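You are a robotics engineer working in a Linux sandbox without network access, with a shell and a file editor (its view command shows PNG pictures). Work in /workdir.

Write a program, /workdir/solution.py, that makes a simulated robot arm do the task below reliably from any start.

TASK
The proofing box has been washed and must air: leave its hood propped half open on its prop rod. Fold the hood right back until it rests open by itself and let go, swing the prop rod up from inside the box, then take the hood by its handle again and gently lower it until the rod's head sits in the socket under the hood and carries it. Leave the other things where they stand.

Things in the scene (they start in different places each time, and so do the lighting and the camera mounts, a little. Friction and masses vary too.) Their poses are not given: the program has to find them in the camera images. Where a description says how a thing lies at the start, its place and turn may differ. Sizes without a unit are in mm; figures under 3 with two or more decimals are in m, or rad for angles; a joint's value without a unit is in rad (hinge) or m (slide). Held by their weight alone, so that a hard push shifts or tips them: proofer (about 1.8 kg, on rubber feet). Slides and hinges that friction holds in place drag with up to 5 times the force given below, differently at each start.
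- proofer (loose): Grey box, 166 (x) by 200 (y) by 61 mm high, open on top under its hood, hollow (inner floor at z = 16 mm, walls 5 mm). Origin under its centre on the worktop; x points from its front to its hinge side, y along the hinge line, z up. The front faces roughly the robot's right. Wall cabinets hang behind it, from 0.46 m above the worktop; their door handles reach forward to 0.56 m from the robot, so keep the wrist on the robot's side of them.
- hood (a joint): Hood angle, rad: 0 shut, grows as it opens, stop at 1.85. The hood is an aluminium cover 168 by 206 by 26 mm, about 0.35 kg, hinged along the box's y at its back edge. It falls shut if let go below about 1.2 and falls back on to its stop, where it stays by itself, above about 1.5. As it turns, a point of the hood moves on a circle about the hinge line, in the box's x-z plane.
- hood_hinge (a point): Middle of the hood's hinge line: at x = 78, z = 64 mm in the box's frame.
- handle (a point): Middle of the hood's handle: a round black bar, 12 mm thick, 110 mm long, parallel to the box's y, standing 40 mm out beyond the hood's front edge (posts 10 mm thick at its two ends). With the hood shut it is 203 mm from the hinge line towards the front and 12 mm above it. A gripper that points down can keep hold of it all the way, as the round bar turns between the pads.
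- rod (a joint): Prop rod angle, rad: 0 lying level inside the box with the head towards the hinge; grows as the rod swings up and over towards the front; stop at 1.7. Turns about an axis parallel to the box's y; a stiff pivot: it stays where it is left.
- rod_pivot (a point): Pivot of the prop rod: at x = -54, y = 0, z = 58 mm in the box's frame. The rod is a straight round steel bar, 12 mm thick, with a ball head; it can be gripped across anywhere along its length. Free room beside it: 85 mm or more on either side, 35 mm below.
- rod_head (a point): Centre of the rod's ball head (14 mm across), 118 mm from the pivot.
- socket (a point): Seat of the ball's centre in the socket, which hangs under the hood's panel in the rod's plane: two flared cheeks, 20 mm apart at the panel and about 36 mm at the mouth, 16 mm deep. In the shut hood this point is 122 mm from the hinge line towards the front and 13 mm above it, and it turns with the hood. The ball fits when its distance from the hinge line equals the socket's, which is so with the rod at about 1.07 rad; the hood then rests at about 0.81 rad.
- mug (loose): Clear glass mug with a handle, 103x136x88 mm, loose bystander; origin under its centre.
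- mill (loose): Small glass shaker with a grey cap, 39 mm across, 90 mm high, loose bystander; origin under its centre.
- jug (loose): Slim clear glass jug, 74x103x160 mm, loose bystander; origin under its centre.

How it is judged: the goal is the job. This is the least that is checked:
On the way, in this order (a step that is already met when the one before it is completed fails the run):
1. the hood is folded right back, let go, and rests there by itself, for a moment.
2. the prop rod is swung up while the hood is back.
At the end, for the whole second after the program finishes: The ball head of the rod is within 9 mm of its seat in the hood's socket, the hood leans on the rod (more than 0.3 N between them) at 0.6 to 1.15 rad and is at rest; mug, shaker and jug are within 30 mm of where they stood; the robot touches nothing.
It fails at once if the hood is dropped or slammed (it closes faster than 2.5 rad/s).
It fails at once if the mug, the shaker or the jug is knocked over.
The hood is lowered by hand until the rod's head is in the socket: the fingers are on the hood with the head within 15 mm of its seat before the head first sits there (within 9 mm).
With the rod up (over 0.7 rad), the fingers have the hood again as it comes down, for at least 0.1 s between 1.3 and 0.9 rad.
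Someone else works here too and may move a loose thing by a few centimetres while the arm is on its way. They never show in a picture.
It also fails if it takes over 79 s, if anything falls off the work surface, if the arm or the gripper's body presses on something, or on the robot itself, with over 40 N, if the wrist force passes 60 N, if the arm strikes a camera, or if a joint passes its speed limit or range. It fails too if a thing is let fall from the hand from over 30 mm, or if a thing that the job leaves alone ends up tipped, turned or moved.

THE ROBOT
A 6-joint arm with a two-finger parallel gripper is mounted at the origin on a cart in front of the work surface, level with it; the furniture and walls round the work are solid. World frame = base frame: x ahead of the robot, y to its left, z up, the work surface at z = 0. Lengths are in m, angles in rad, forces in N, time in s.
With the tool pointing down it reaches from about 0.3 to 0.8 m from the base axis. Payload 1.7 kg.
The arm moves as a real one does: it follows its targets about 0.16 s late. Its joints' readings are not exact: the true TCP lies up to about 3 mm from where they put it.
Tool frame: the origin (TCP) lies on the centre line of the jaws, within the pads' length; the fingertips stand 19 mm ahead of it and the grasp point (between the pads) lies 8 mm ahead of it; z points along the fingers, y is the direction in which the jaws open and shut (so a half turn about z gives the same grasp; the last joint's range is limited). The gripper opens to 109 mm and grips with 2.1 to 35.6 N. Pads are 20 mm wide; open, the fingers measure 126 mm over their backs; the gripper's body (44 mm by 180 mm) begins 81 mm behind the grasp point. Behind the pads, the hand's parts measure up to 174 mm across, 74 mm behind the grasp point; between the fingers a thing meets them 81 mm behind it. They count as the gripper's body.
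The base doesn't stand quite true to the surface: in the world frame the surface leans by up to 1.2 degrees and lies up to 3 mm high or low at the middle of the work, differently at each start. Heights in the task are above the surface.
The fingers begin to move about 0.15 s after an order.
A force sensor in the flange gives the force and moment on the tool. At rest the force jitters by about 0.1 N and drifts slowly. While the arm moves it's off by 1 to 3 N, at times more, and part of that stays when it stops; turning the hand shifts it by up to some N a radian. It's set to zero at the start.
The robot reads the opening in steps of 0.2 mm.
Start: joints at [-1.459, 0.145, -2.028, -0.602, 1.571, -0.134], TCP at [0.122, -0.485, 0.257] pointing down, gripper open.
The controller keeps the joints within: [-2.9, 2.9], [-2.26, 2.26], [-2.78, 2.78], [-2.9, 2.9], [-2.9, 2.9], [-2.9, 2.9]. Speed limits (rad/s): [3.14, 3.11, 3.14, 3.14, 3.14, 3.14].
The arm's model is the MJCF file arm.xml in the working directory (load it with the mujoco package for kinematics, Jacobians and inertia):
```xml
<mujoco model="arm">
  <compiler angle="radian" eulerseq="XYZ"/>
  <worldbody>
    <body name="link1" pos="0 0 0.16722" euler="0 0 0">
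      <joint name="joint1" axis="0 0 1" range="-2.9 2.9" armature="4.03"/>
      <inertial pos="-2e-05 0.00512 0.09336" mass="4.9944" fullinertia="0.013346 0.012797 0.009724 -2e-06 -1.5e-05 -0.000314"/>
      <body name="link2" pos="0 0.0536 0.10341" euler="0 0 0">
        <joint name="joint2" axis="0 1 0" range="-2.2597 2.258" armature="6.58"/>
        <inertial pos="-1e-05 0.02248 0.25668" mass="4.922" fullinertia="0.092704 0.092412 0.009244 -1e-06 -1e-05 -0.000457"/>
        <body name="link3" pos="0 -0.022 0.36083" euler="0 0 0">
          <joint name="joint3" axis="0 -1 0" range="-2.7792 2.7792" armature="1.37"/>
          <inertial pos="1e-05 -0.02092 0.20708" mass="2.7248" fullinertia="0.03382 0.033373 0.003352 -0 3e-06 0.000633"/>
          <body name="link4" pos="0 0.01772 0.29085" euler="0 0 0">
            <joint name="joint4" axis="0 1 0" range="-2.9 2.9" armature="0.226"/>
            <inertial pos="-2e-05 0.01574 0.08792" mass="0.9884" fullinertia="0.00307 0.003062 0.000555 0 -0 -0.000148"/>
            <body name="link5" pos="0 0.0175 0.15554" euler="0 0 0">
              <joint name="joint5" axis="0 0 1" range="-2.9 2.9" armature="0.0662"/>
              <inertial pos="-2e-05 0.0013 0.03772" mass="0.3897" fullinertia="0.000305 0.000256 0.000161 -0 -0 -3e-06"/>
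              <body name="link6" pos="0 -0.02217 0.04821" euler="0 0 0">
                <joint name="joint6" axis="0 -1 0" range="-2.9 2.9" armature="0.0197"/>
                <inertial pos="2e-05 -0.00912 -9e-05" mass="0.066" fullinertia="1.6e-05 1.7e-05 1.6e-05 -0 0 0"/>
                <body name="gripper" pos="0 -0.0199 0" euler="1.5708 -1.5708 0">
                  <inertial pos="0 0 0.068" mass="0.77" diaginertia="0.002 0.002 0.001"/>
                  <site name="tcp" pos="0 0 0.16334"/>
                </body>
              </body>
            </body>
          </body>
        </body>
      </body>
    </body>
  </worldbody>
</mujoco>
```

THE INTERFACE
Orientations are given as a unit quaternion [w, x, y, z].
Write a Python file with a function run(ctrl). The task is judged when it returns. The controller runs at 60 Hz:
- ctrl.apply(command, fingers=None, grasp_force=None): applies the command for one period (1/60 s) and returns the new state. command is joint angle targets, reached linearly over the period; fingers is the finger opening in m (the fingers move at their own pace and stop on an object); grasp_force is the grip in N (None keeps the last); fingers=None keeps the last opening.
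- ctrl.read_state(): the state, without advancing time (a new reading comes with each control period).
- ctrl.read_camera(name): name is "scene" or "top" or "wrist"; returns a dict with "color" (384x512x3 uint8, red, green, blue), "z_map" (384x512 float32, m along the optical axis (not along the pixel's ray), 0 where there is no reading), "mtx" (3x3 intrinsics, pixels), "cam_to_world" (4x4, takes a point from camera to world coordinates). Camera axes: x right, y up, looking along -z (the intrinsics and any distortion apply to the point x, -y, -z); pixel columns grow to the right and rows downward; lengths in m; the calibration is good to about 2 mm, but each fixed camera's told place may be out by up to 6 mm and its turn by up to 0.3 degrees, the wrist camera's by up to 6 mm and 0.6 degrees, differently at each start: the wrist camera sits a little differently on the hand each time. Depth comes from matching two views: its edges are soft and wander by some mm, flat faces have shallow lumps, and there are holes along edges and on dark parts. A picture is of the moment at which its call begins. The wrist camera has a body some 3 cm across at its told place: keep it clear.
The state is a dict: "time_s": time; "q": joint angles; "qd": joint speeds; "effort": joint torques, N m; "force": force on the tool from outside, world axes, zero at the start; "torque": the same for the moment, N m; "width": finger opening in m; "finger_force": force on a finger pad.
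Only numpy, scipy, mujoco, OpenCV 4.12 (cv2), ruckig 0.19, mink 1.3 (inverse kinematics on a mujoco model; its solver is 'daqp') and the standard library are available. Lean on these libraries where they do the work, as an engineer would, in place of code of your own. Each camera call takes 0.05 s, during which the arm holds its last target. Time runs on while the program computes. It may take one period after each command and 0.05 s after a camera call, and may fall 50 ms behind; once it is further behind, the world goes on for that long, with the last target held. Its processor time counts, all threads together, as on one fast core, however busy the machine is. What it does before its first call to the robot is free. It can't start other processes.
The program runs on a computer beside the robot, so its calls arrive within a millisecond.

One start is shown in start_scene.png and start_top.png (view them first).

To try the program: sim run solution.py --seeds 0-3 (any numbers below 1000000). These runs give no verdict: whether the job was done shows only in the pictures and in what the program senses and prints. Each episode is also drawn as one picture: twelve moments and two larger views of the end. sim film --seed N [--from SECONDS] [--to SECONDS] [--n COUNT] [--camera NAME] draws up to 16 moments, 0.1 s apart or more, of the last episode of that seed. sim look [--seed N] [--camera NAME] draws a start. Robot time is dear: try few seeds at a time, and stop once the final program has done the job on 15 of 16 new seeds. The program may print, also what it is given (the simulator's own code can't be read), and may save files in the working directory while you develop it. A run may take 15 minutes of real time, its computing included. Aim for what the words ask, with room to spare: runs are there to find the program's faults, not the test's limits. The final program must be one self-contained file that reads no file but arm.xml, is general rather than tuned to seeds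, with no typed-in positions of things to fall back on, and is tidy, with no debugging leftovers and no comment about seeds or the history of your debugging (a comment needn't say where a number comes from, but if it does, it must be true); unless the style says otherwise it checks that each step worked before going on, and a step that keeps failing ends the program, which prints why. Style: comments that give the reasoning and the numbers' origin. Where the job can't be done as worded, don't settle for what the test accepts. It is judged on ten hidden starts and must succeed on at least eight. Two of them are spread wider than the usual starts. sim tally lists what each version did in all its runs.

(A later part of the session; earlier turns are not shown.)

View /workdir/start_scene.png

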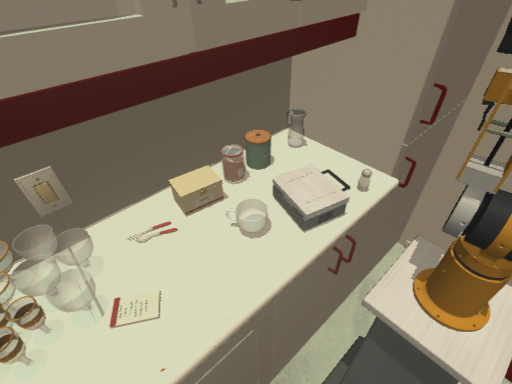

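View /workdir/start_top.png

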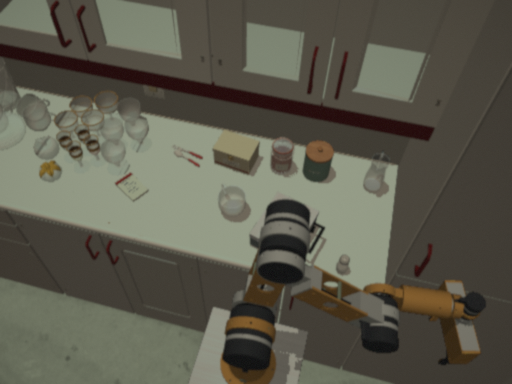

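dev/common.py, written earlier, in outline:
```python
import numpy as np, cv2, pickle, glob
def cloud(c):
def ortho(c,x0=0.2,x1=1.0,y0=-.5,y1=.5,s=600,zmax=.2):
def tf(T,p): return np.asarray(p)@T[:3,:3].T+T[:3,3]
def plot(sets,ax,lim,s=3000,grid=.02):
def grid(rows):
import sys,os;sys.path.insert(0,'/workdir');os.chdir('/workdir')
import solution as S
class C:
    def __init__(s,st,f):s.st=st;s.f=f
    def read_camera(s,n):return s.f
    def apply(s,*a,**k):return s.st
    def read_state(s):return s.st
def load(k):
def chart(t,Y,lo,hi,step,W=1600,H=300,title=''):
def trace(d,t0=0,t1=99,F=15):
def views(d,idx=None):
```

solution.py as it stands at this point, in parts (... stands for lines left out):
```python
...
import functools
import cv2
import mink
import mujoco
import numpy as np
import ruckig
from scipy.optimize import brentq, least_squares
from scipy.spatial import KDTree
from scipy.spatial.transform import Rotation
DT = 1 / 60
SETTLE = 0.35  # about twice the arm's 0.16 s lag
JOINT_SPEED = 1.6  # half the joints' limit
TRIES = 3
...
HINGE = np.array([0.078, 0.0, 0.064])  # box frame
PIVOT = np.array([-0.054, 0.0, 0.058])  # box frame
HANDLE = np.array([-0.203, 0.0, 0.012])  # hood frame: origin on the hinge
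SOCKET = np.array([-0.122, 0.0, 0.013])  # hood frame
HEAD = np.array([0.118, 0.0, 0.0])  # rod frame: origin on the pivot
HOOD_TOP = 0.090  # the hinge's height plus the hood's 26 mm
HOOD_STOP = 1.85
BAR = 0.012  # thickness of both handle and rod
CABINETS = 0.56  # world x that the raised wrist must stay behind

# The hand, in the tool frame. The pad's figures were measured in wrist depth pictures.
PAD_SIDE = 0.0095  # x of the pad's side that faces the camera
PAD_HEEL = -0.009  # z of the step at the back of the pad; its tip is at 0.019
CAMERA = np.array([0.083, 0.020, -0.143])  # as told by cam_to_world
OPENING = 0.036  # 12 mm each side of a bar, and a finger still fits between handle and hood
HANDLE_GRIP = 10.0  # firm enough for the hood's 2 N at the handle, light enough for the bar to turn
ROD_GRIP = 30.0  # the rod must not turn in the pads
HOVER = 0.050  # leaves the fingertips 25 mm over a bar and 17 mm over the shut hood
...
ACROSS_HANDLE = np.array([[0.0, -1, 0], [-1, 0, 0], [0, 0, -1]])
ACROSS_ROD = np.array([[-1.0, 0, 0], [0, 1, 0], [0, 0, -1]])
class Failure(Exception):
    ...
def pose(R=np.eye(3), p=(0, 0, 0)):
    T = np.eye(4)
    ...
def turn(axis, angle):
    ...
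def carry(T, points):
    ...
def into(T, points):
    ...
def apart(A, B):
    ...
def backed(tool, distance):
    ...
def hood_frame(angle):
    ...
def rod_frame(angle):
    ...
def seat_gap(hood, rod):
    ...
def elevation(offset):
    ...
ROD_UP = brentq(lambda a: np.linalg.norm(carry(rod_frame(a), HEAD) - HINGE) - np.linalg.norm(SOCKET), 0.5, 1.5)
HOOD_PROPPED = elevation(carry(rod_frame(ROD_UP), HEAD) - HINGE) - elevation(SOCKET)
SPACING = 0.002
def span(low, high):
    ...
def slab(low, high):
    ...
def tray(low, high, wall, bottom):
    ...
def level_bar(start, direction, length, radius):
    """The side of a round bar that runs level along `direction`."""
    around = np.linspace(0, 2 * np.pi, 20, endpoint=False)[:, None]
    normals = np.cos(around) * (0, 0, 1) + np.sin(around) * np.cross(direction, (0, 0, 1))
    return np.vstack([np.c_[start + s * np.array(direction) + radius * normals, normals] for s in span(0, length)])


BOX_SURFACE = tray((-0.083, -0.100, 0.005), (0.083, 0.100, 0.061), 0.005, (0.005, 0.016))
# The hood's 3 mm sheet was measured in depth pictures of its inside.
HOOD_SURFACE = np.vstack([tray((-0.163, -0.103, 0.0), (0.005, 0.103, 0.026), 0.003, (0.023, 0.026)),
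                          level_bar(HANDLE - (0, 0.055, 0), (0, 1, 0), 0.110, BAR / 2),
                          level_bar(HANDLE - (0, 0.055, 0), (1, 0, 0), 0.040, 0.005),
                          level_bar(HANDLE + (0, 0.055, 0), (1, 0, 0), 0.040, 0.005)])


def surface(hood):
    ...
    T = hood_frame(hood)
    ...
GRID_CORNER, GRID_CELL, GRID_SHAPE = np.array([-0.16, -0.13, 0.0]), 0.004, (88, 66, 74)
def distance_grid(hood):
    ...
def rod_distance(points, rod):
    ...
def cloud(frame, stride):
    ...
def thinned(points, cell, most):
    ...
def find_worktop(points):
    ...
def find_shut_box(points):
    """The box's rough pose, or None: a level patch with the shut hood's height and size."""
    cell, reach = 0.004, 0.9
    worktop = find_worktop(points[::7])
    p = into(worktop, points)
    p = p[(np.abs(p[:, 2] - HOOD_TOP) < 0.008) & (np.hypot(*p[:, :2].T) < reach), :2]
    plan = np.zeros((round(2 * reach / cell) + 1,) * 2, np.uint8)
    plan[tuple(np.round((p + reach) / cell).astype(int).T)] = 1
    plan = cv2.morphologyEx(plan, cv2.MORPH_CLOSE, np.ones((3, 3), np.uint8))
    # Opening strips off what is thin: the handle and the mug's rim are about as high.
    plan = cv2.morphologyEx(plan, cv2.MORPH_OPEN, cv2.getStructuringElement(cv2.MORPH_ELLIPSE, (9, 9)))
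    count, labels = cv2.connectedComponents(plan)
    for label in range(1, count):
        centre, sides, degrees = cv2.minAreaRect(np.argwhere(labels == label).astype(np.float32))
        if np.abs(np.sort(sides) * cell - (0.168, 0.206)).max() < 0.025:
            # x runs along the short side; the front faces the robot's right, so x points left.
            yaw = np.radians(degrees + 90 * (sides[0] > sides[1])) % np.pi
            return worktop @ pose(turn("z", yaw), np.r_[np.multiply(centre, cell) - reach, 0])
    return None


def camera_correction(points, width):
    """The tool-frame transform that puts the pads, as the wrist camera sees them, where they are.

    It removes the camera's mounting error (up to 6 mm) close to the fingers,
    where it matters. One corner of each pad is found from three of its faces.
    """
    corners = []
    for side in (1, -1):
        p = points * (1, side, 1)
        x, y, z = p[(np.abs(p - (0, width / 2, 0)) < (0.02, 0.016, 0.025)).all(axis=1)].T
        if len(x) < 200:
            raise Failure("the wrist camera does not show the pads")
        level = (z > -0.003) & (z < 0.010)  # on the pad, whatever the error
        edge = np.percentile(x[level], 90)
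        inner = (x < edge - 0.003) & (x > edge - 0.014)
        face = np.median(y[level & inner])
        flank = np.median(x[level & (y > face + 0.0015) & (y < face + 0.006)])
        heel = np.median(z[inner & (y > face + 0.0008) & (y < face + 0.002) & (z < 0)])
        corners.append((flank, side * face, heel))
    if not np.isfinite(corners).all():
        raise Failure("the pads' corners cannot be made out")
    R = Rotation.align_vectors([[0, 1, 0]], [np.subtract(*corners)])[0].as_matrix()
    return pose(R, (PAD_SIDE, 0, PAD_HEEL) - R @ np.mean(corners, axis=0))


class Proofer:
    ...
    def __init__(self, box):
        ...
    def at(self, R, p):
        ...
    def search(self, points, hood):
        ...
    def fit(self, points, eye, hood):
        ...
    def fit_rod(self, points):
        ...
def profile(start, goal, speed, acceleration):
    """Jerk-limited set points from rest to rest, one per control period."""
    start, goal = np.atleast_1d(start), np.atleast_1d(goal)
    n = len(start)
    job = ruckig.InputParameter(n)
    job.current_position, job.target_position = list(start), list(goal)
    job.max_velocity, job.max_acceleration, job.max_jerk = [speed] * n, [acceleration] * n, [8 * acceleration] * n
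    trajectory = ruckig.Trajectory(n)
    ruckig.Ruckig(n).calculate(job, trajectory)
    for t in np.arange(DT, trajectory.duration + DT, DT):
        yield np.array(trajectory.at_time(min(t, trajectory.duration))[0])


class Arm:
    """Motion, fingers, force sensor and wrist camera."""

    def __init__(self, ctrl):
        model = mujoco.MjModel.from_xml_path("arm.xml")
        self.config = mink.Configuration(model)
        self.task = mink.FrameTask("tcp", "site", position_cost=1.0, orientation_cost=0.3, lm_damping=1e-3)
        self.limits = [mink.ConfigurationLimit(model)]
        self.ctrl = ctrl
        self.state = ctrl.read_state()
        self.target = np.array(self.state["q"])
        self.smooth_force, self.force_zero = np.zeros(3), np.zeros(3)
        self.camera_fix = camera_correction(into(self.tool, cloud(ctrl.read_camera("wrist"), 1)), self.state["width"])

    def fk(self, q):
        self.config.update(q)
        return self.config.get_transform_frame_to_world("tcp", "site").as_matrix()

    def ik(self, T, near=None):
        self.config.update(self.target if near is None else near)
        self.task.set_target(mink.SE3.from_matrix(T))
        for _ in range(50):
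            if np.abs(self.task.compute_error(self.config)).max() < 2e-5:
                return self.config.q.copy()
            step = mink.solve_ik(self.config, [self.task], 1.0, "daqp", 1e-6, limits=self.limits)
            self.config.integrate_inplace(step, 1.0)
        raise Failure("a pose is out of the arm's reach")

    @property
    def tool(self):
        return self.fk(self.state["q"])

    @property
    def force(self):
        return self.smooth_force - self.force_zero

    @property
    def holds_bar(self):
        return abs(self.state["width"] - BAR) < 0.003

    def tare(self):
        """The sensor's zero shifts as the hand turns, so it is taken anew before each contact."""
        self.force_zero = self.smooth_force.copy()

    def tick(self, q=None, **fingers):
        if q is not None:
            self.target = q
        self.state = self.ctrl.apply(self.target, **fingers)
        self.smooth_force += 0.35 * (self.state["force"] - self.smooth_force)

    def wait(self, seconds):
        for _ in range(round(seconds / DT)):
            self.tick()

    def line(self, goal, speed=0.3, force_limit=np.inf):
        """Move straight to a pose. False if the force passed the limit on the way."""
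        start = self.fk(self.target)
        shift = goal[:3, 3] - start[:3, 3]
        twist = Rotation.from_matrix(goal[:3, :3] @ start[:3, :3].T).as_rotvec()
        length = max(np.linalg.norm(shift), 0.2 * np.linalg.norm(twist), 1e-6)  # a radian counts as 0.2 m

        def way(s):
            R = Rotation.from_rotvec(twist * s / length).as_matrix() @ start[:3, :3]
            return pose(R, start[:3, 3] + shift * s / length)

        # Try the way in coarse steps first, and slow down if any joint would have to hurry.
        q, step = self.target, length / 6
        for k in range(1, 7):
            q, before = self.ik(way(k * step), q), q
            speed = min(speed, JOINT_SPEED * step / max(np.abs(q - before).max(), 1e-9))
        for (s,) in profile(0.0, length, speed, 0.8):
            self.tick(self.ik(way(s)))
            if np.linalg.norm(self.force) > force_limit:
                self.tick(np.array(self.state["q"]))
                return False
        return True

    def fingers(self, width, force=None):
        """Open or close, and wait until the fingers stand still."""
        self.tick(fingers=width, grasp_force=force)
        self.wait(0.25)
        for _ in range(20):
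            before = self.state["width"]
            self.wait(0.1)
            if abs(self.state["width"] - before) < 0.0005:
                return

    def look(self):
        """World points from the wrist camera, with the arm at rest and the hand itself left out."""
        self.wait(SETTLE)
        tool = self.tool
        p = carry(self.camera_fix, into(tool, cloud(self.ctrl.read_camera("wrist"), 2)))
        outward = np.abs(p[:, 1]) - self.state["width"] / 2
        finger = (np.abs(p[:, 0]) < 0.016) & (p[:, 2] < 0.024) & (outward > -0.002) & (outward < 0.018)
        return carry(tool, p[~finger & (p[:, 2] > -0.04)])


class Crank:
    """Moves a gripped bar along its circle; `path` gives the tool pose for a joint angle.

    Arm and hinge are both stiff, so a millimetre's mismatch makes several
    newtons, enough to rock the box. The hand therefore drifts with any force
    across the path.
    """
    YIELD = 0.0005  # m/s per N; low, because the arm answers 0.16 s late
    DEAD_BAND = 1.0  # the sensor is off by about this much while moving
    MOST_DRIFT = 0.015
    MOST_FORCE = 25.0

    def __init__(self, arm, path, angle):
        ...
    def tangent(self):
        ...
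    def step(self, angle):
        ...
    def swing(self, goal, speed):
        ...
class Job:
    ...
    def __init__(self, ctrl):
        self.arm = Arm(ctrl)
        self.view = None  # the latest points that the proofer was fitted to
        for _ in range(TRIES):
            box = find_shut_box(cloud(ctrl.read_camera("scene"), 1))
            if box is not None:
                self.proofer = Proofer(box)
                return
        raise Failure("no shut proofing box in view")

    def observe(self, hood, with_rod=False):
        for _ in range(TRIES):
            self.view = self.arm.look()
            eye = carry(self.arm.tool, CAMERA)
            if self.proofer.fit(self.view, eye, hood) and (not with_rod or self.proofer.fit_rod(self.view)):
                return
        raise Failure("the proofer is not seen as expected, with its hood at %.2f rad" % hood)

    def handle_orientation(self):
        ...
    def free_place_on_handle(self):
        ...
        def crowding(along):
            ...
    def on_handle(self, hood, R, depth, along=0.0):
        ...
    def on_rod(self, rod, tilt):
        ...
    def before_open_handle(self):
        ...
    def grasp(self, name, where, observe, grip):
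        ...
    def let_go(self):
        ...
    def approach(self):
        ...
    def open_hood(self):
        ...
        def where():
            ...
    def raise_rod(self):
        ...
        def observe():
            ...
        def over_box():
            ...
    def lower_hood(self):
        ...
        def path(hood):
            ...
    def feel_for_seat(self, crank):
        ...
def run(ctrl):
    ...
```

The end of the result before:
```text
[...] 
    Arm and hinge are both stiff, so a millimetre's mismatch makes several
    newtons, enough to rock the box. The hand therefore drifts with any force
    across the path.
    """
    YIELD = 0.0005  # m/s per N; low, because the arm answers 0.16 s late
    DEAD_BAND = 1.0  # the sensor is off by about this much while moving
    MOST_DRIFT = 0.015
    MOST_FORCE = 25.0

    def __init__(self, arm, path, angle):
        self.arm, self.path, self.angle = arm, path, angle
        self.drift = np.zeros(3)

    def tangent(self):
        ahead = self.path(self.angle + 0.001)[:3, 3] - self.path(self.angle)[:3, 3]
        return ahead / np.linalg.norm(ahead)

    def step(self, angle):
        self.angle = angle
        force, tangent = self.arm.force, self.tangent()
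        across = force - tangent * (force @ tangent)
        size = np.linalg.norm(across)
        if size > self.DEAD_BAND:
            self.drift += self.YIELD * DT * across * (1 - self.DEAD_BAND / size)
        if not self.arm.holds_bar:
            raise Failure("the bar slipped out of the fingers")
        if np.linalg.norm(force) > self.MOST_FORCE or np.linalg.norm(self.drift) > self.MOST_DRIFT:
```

```bash
cd /workdir; python - <<'E'
s=open('solution.py').read()
def rep(a,b):
    global s
    assert s.count(a)==1,a
    s=s.replace(a,b)
rep("The pad's figures were measured in wrist depth pictures.","The pad's figures are estimates from wrist depth pictures.")
rep('''    where it matters. One corner of each pad is found from three of its faces.
''','''    where it matters. One corner of each pad is found from three of its faces.
    None if the pads cannot be made out.
''')
rep('''            raise Failure("the wrist camera does not show the pads")''','''            return None''')
rep('''    if not np.isfinite(corners).all():
        raise Failure("the pads' corners cannot be made out")
''','''    if not np.linalg.norm(np.subtract(*corners) - (0, width, 0)) < 0.004:
        return None
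''')
rep('''        self.camera_fix = camera_correction(into(self.tool, cloud(ctrl.read_camera("wrist"), 1)), self.state["width"])
''','''        for _ in range(TRIES):
            points = into(self.tool, cloud(ctrl.read_camera("wrist"), 1))
            self.camera_fix = camera_correction(points, self.state["width"])
            if self.camera_fix is not None:
                return
        raise Failure("the wrist camera does not show the pads")
''')
rep('''BOX_SURFACE = tray(''','''# Sizes from the task's description; the hood's 3 mm sheet was measured in depth pictures of its inside.
BOX_SURFACE = tray(''')
rep("# The hood's 3 mm sheet was measured in depth pictures of its inside.\n","")
rep('''    MOST_DRIFT = 0.015
    MOST_FORCE = 25.0
''','''    MOST_DRIFT = 0.015  # more, and the bar would be leaving the pads
    MOST_FORCE = 25.0  # over twice what a normal swing takes
''')
open('solution.py','w').write(s)
E
cd dev; cat > t2.py <<'E'
from common import *
for f in sorted(glob.glob('data/run_*')):
    d=load(f[9:-4]);a=d['arm'];_,st,c=[f for f in d['frames'] if f[0]=='wrist'][0];P=S.into(a.tool,S.cloud(c,1));w=st['width'];o=[];cs=[]
    for side in (1,-1):
        p=P*(1,side,1);x,y,z=p[(np.abs(p-(0,w/2,0))<(.02,.016,.025)).all(axis=1)].T
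        level=(z>-.003)&(z<.01);e=np.percentile(x[level],90);inner=(x<e-.003)&(x>e-.014);face=np.median(y[level&inner]);F=level&(y>face+.0015)&(y<face+.006);H=inner&(y>face+.0008)&(y<face+.002)&(z<0)
        o+=[int((level&inner).sum()),int(F.sum()),int(H.sum())];cs.append((np.median(x[F]),side*face,np.median(z[H])))
    W=S.find_worktop(S.cloud([f for f in d['frames'] if f[0]=='scene'][0][2],1)[::7])
    print(f,o,(np.subtract(*cs)-(0,w,0))*1000)
E
python t2.py; cd ..; sim run solution.py --seeds 100-107
```

```text
data/run_13088.pkl [94, 92, 64, 242, 113, 64] [ 0.3942 -0.1201  0.3877]
data/run_31543.pkl [99, 112, 59, 243, 119, 67] [ 0.58   -0.1679  0.5109]
data/run_32480.pkl [90, 112, 65, 253, 108, 77] [ 0.9679 -0.2625 -0.2209]
data/run_34807.pkl [52, 108, 58, 251, 122, 72] [-0.4269 -0.4995 -0.6575]
data/run_37352.pkl [112, 108, 61, 220, 86, 70] [ 0.5088 -0.2007  1.0296]
data/run_48384.pkl [97, 109, 60, 231, 96, 71] [ 0.1515 -0.0829  0.7414]
data/run_64200.pkl [97, 101, 55, 237, 109, 76] [-0.5082 -0.4111 -0.4301]
data/run_6522.pkl [126, 112, 61, 253, 108, 61] [-0.4517 -0.1958  0.3569]
data/run_9612.pkl [37, 120, 52, 239, 121, 81] [ 0.3643 -0.4389  0.5003]
seed 100: ran (49.77 s, 0.33 s of it while the program computed)
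  peaks (forces smoothed over 0.04 s; joint_speed as a share of its limit): {'wrist_N': 10.09, 'joint_speed': 0.43}
  printed:
    Done: hood at 0.802 rad on the rod at 1.070 rad, head 0.8 mm from its seat.
seed 101: ran (49.69 s, 0.24 s of it while the program computed)
  peaks (forces smoothed over 0.04 s; joint_speed as a share of its limit): {'wrist_N': 7.62, 'joint_speed': 0.42}
  printed:
    Done: hood at 0.798 rad on the rod at 1.070 rad, head 1.2 mm from its seat.
seed 102: ran (50.02 s, 0.2 s of it while the program computed)
  peaks (forces smoothed over 0.04 s; joint_speed as a share of its limit): {'wrist_N': 8.67, 'joint_speed': 0.48}
  printed:
    Done: hood at 0.804 rad on the rod at 1.062 rad, head 0.8 mm from its seat.
seed 103: ran (49.38 s, 0.27 s of it while the program computed)
  peaks (forces smoothed over 0.04 s; joint_speed as a share of its limit): {'wrist_N': 7.92, 'joint_speed': 0.46}
  printed:
    Done: hood at 0.802 rad on the rod at 1.065 rad, head 0.8 mm from its seat.
seed 104: ran (50.0 s, 0.23 s of it while the program computed)
  peaks (forces smoothed over 0.04 s; joint_speed as a share of its limit): {'wrist_N': 8.94, 'joint_speed': 0.43}
  printed:
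    Done: hood at 0.798 rad on the rod at 1.068 rad, head 1.2 mm from its seat.
seed 105: ran (49.48 s, 0.22 s of it while the program computed)
  peaks (forces smoothed over 0.04 s; joint_speed as a share of its limit): {'wrist_N': 12.96, 'joint_speed': 0.42}
  printed:
    Done: hood at 0.807 rad on the rod at 1.063 rad, head 0.3 mm from its seat.
seed 106: ran (49.83 s, 0.23 s of it while the program computed)
  peaks (forces smoothed over 0.04 s; joint_speed as a share of its limit): {'wrist_N': 9.24, 'joint_speed': 0.43}
  printed:
    Done: hood at 0.797 rad on the rod at 1.076 rad, head 1.6 mm from its seat.
seed 107: ran (49.57 s, 0.32 s of it while the program computed)
  peaks (forces smoothed over 0.04 s; joint_speed as a share of its limit): {'wrist_N': 8.96, 'joint_speed': 0.48}
  printed:
    Done: hood at 0.801 rad on the rod at 1.068 rad, head 0.8 mm from its seat.
seed 100 drawn, picture: /workdir/pics/film_24_100.png
seed 101 drawn, picture: /workdir/pics/film_24_101.png
seed 102 drawn, picture: /workdir/pics/film_24_102.png
seed 103 drawn, picture: /workdir/pics/film_24_103.png
seed 104 drawn, picture: /workdir/pics/film_24_104.png
seed 105 drawn, picture: /workdir/pics/film_24_105.png
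seed 106 drawn, picture: /workdir/pics/film_24_106.png
seed 107 drawn, picture: /workdir/pics/film_24_107.png
8 run
```

```bash
cd /workdir; cp solution.py dev/prev.py; python - <<'E'
s=open('solution.py').read()
def rep(a,b):
    global s
    assert s.count(a)==1,a
    s=s.replace(a,b)
rep('''    corners = []
    for side in (1, -1):
''','''    corners = []
    for side in (-1, 1):
''')
rep('''        face = np.median(y[level & inner])
''','''        # The camera sits towards +y and sees that pad's face edge-on, so the opening gives its place.
        face = np.median(y[level & inner]) if side < 0 else corners[0][1] + width
''')
rep('''    if not np.linalg.norm(np.subtract(*corners) - (0, width, 0)) < 0.004:
        return None
    R = Rotation.align_vectors([[0, 1, 0]], [np.subtract(*corners)])[0].as_matrix()
''','''    across = np.subtract(corners[1], corners[0])
    if not np.linalg.norm(across - (0, width, 0)) < 0.004:  # 2 degrees; the mount is within 0.6
        return None
    R = Rotation.align_vectors([[0, 1, 0]], [across])[0].as_matrix()
''')
open('solution.py','w').write(s)
E
cd dev; cat > t3.py <<'E'
from common import *
import prev
for f in sorted(glob.glob('data/run_*')):
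    d=load(f[9:-4]);a=d['arm'];_,st,c=[f for f in d['frames'] if f[0]=='wrist'][0];P=S.into(a.tool,S.cloud(c,1));w=st['width']
    T=S.camera_correction(P,w);Q=S.carry(T,P);e=[]
    for v in np.vstack([np.eye(3),-np.eye(3)])*.007:
        U=S.camera_correction(Q+v,w);e.append(np.inf if U is None else np.linalg.norm(U[:3,3]+v)*1000)
    print(((T-prev.camera_correction(P,w))[:3,3]*1000).round(2),np.round(e,2))
E
python t3.py
```

View /workdir/pics/film_24_105.png

```text
[-0.02 -0.07  0.01] [0.11 0.09 2.55 0.09 0.1  0.03]
[-0.02 -0.09  0.  ] [0.12 0.11 0.82 0.11 0.11 0.29]
[-0.03 -0.16  0.13] [0.18 0.17 0.56 0.16 0.16 0.25]
[-0.04 -0.3   0.21] [0.09 0.09 0.77 0.1  0.1  0.25]
[-0.02 -0.11  0.03] [0.08 0.1  0.6  0.09 0.08 0.16]
[-0.   -0.04  0.01] [0.18 0.18 1.1  0.17 0.17 0.07]
[-0.01 -0.23  0.1 ] [0.14 0.15 0.5  0.14 0.13 0.19]
[-0.03 -0.11  0.04] [0.07 0.07 0.93 0.07 0.07 0.23]
[-0.04 -0.23  0.03] [0.12 0.14 0.47 0.13 0.12 0.05]
```

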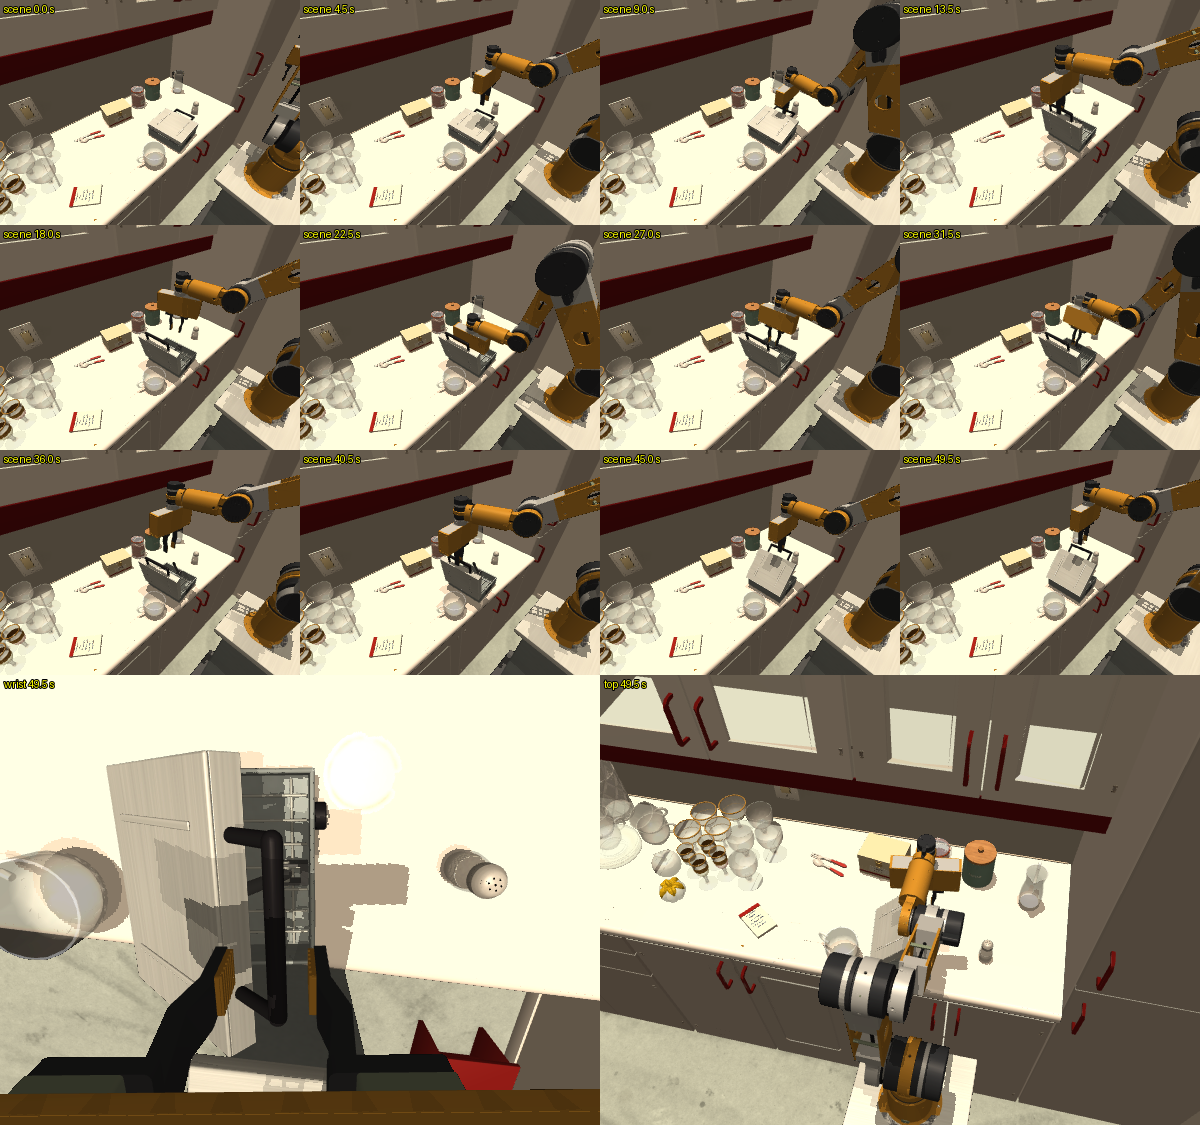

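```bash
cd /workdir; sim run solution.py --seeds 200-215 | grep -v drawn; sim tally solution.py
```

```text
seed 200: ran (49.66 s, 0.34 s of it while the program computed)
  peaks (forces smoothed over 0.04 s; joint_speed as a share of its limit): {'wrist_N': 8.58, 'joint_speed': 0.43}
  printed:
    Done: hood at 0.802 rad on the rod at 1.060 rad, head 1.2 mm from its seat.
seed 201: ran (50.3 s, 0.33 s of it while the program computed)
  peaks (forces smoothed over 0.04 s; joint_speed as a share of its limit): {'wrist_N': 11.38, 'joint_speed': 0.48}
  printed:
    Done: hood at 0.800 rad on the rod at 1.066 rad, head 1.0 mm from its seat.
seed 202: ran (49.43 s, 0.15 s of it while the program computed)
  peaks (forces smoothed over 0.04 s; joint_speed as a share of its limit): {'wrist_N': 9.57, 'joint_speed': 0.42}
  printed:
    Done: hood at 0.803 rad on the rod at 1.068 rad, head 0.6 mm from its seat.
seed 203: ran (50.09 s, 0.26 s of it while the program computed)
  peaks (forces smoothed over 0.04 s; joint_speed as a share of its limit): {'wrist_N': 16.69, 'joint_speed': 0.43}
  printed:
    Done: hood at 0.801 rad on the rod at 1.067 rad, head 0.9 mm from its seat.
seed 204: ran (49.93 s, 0.1 s of it while the program computed)
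  peaks (forces smoothed over 0.04 s; joint_speed as a share of its limit): {'wrist_N': 9.12, 'joint_speed': 0.43}
  printed:
    Done: hood at 0.801 rad on the rod at 1.072 rad, head 1.0 mm from its seat.
seed 205: ran (49.2 s, 0.12 s of it while the program computed)
  peaks (forces smoothed over 0.04 s; joint_speed as a share of its limit): {'wrist_N': 8.41, 'joint_speed': 0.42}
  printed:
    Done: hood at 0.802 rad on the rod at 1.066 rad, head 0.7 mm from its seat.
seed 206: ran (49.63 s, 0.17 s of it while the program computed)
  peaks (forces smoothed over 0.04 s; joint_speed as a share of its limit): {'wrist_N': 8.63, 'joint_speed': 0.43}
  printed:
    Done: hood at 0.804 rad on the rod at 1.068 rad, head 0.6 mm from its seat.
seed 207: ran (49.54 s, 0.29 s of it while the program computed)
  peaks (forces smoothed over 0.04 s; joint_speed as a share of its limit): {'wrist_N': 7.8, 'joint_speed': 0.43}
  printed:
    Done: hood at 0.801 rad on the rod at 1.066 rad, head 0.9 mm from its seat.
seed 208: ran (50.01 s, 0.17 s of it while the program computed)
  peaks (forces smoothed over 0.04 s; joint_speed as a share of its limit): {'wrist_N': 10.46, 'joint_speed': 0.43}
  printed:
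    Done: hood at 0.799 rad on the rod at 1.063 rad, head 1.3 mm from its seat.
seed 209: ran (49.67 s, 0.28 s of it while the program computed)
  peaks (forces smoothed over 0.04 s; joint_speed as a share of its limit): {'wrist_N': 8.71, 'joint_speed': 0.48}
  printed:
    Done: hood at 0.801 rad on the rod at 1.070 rad, head 0.8 mm from its seat.
seed 210: ran (49.9 s, 0.17 s of it while the program computed)
  peaks (forces smoothed over 0.04 s; joint_speed as a share of its limit): {'wrist_N': 8.57, 'joint_speed': 0.42}
  printed:
    Done: hood at 0.798 rad on the rod at 1.071 rad, head 1.3 mm from its seat.
seed 211: ran (49.83 s, 0.25 s of it while the program computed)
  peaks (forces smoothed over 0.04 s; joint_speed as a share of its limit): {'wrist_N': 8.71, 'joint_speed': 0.42}
  printed:
    Done: hood at 0.799 rad on the rod at 1.070 rad, head 1.2 mm from its seat.
seed 212: ran (49.23 s, 0.17 s of it while the program computed)
  peaks (forces smoothed over 0.04 s; joint_speed as a share of its limit): {'wrist_N': 9.04, 'joint_speed': 0.43}
  printed:
    Done: hood at 0.804 rad on the rod at 1.071 rad, head 0.7 mm from its seat.
seed 213: ran (49.62 s, 0.25 s of it while the program computed)
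  peaks (forces smoothed over 0.04 s; joint_speed as a share of its limit): {'wrist_N': 9.92, 'joint_speed': 0.42}
  printed:
    Done: hood at 0.801 rad on the rod at 1.068 rad, head 0.9 mm from its seat.
seed 214: ran (49.49 s, 0.17 s of it while the program computed)
  peaks (forces smoothed over 0.04 s; joint_speed as a share of its limit): {'wrist_N': 9.42, 'joint_speed': 0.42}
  printed:
    Done: hood at 0.802 rad on the rod at 1.063 rad, head 0.9 mm from its seat.
seed 215: ran (49.83 s, 0.22 s of it while the program computed)
  peaks (forces smoothed over 0.04 s; joint_speed as a share of its limit): {'wrist_N': 18.75, 'joint_speed': 0.42}
  printed:
    Done: hood at 0.802 rad on the rod at 1.066 rad, head 0.7 mm from its seat.
16 run
version 1, dev/grab.py: 4 runs, on seeds 0-3; peak wrist force 0 N, highest fall 0 mm, largest shift of a thing to be left alone 0 mm
version 2, dev/g2.py: 2 runs, on seeds 0-1; peak wrist force 1 N, highest fall 0 mm, largest shift of a thing to be left alone 0 mm
version 3, dev/rec.py: 1 runs, on seeds 0; peak wrist force 20 N, highest fall 0 mm, largest shift of a thing to be left alone 0 mm
version 4, dev/rec.py: 2 runs, on seeds 0-1; peak wrist force 9 N, highest fall 0 mm, largest shift of a thing to be left alone 0 mm
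version 5, dev/rec.py: 6 runs, on seeds 2-7; peak wrist force 11 N, highest fall 0 mm, largest shift of a thing to be left alone 0 mm
version 6, dev/inj.py: 1 runs, on seeds 8; peak wrist force 36 N, highest fall 0 mm, largest shift of a thing to be left alone 0 mm
version 7, solution.py: 8 runs, on seeds 100-107; peak wrist force 13 N, highest fall 0 mm, largest shift of a thing to be left alone 0 mm
version 8, solution.py as it stands: 16 runs, on seeds 200-215; peak wrist force 19 N, highest fall 0 mm, largest shift of a thing to be left alone 0 mm
```

```bash
cd /workdir; python - <<'E'
import cv2,glob,numpy as np
f=lambda s:cv2.imread(sorted(glob.glob('pics/film_*_%d.png'%s))[-1])
cv2.imwrite('pics/o.png',np.hstack([f(203),f(215)]))
e=[cv2.resize(f(s)[675:],(800,302)) for s in range(200,216)]
cv2.imwrite('pics/o2.png',np.vstack([np.hstack(e[i:i+2]) for i in range(0,16,2)]))
E
grep -n -i "seed\|DBG" solution.py
```

View /workdir/pics/o.png

View /workdir/pics/o2.png

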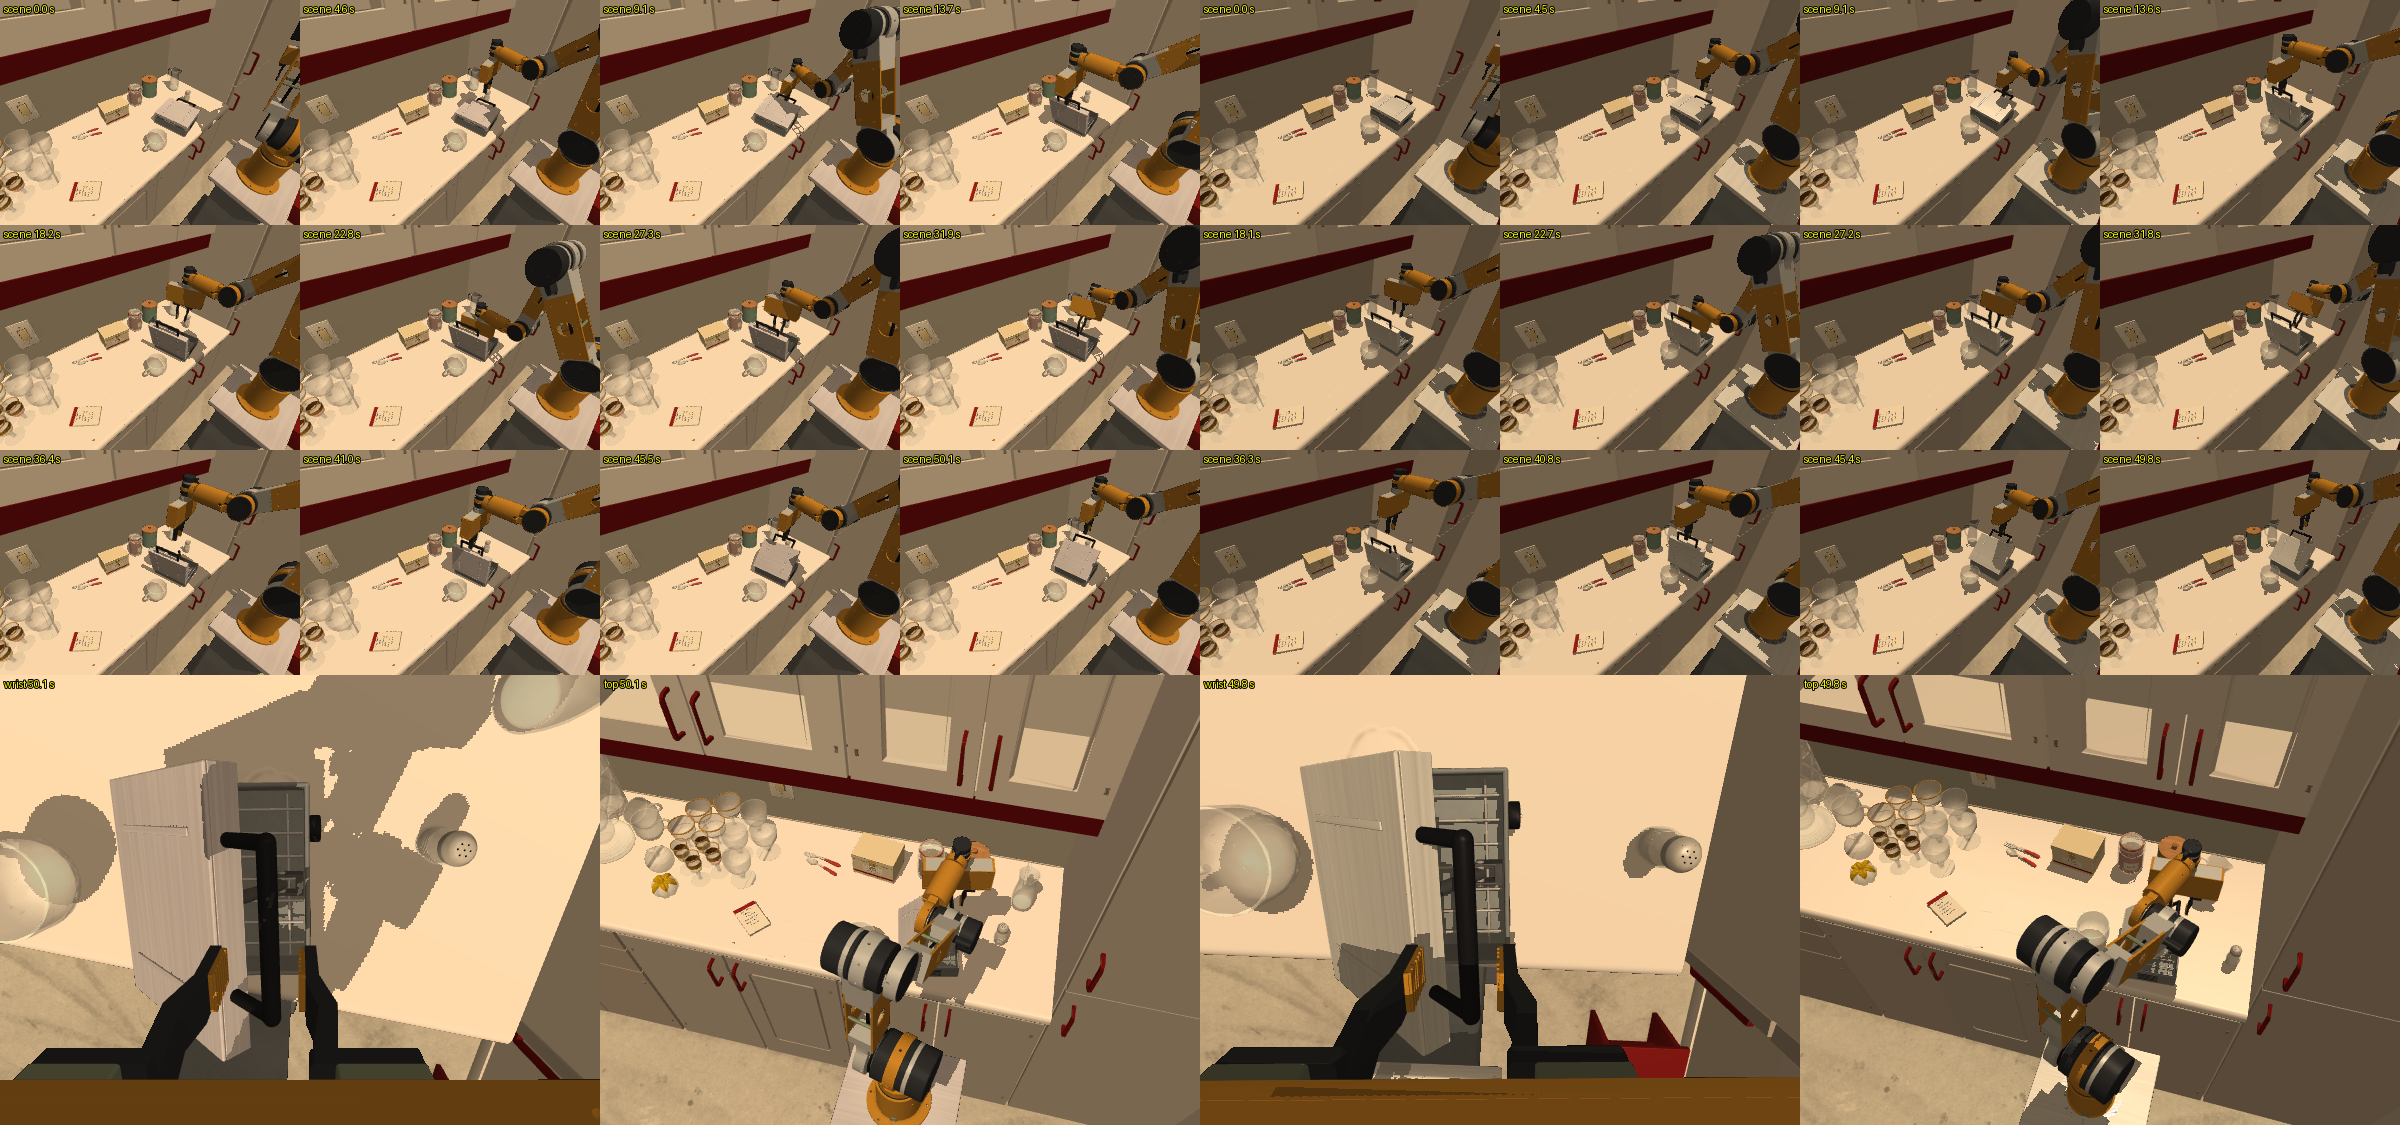

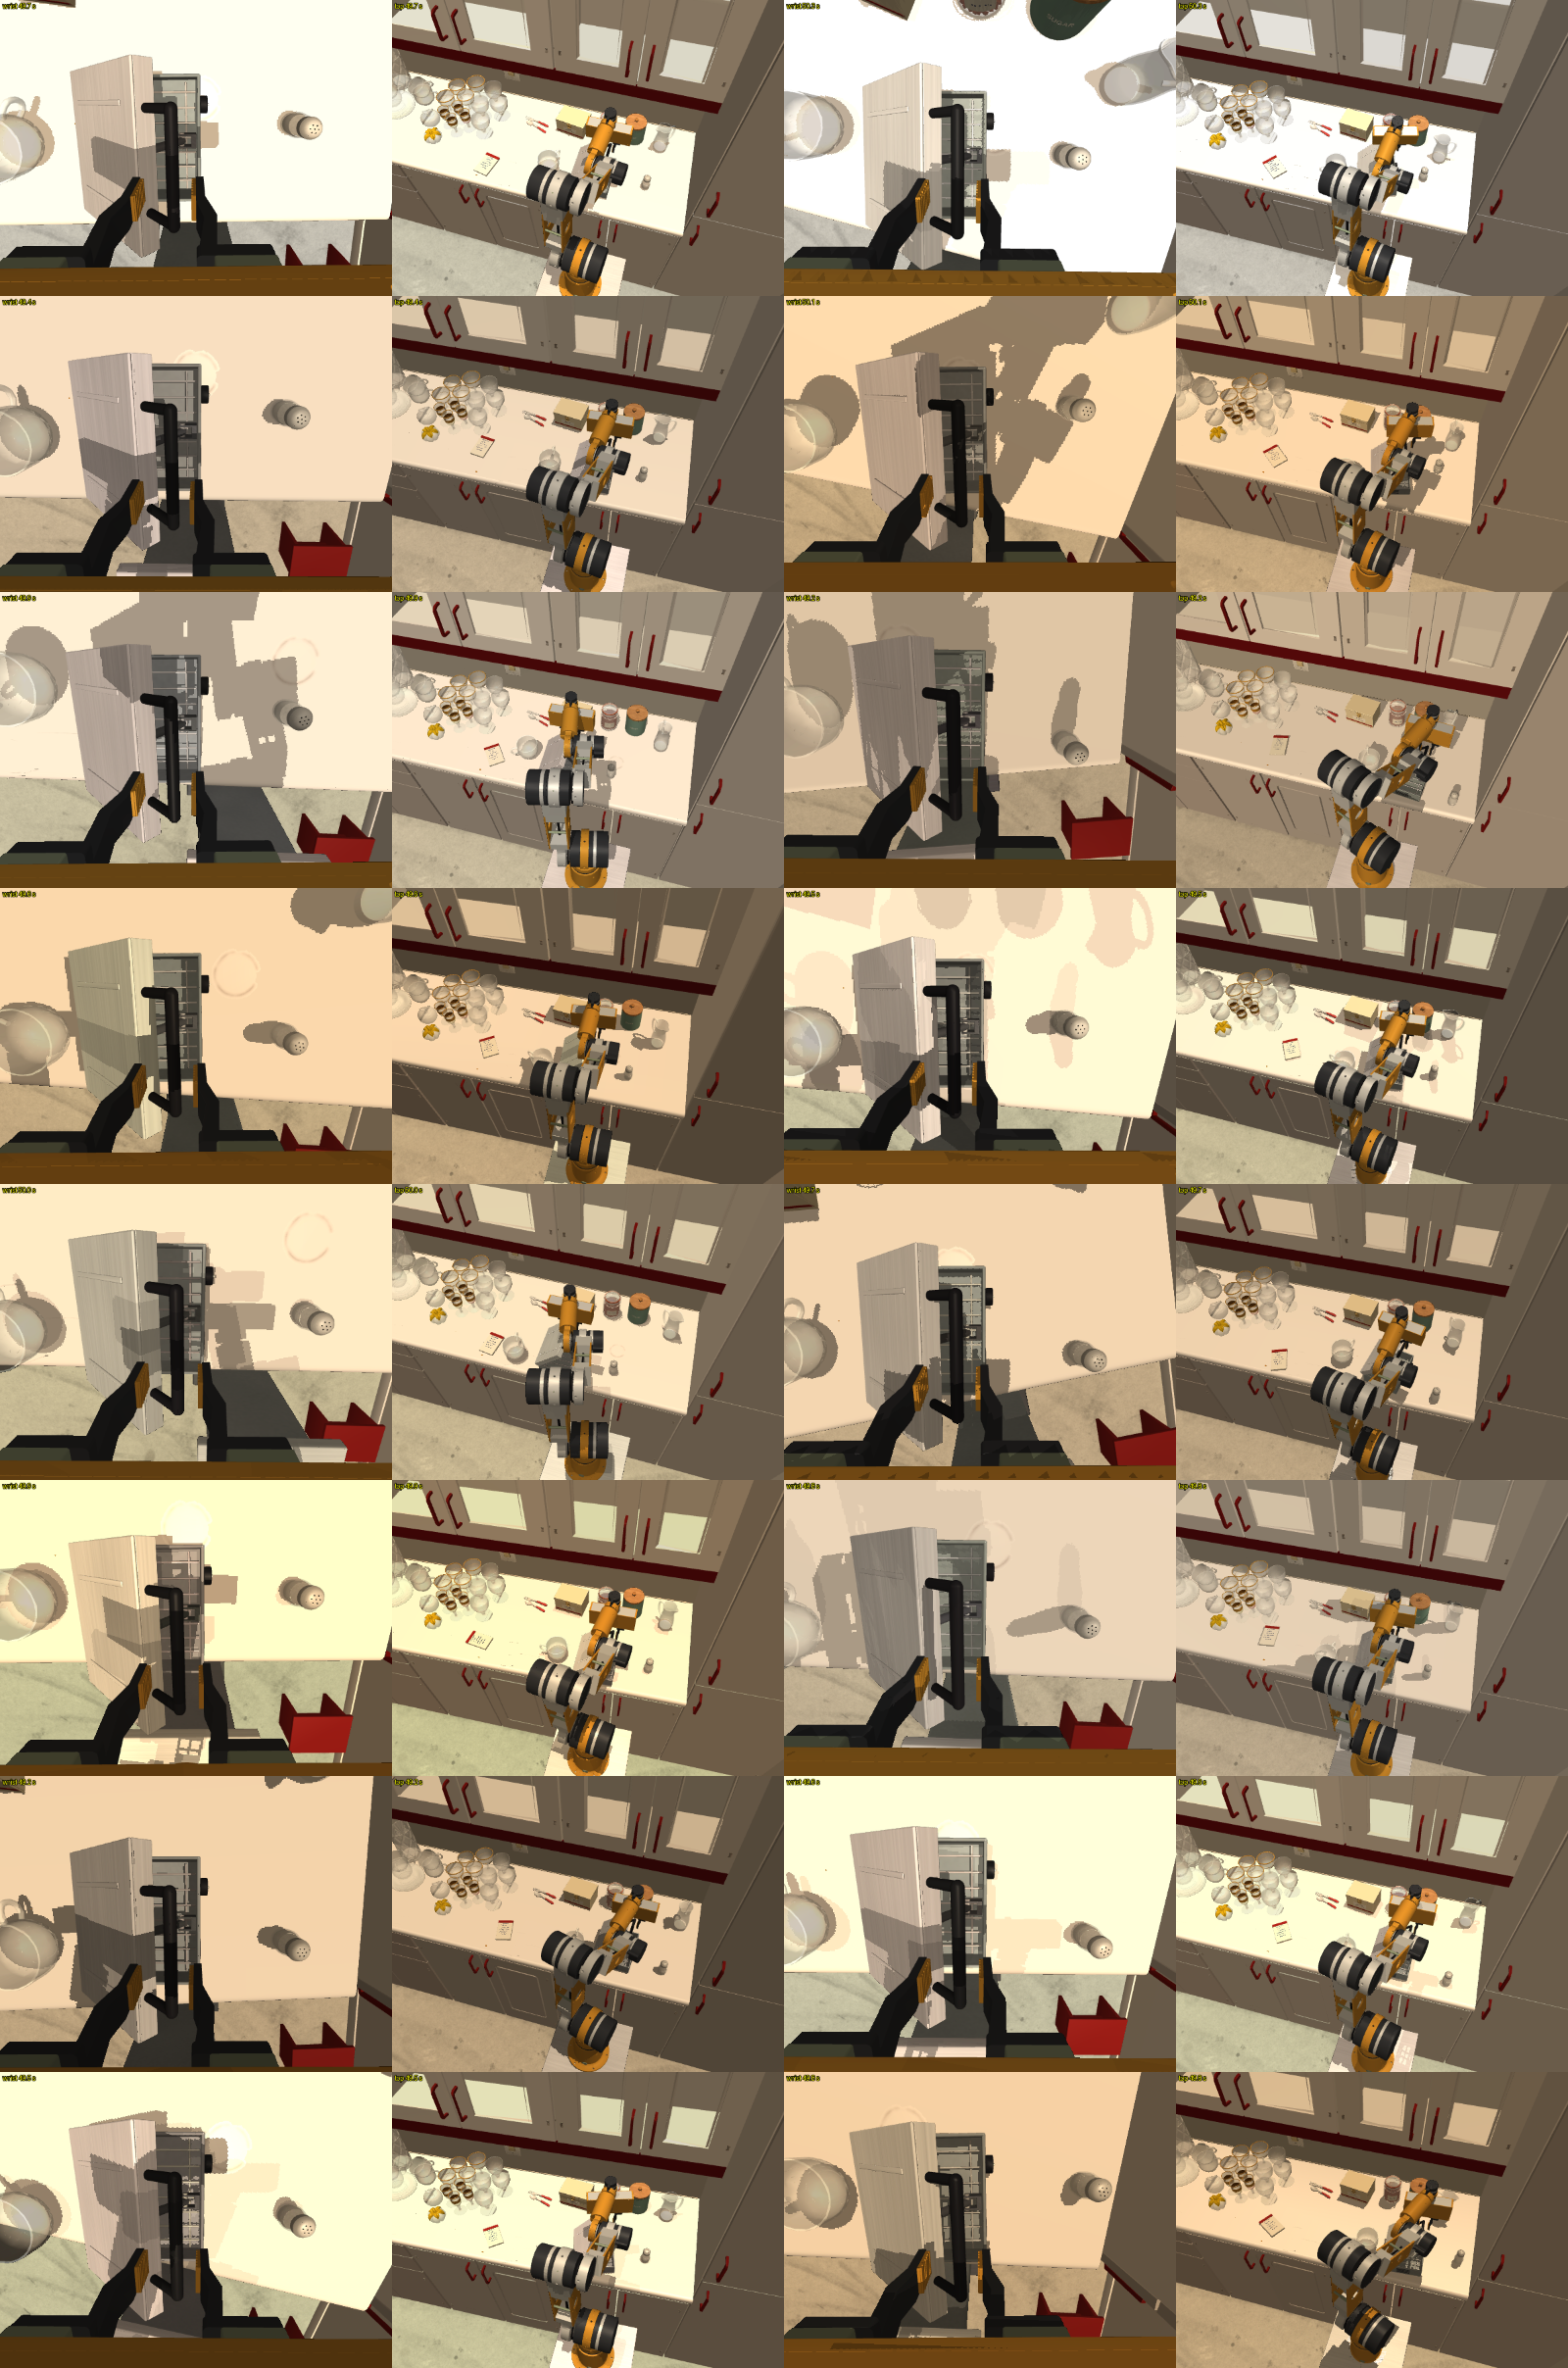

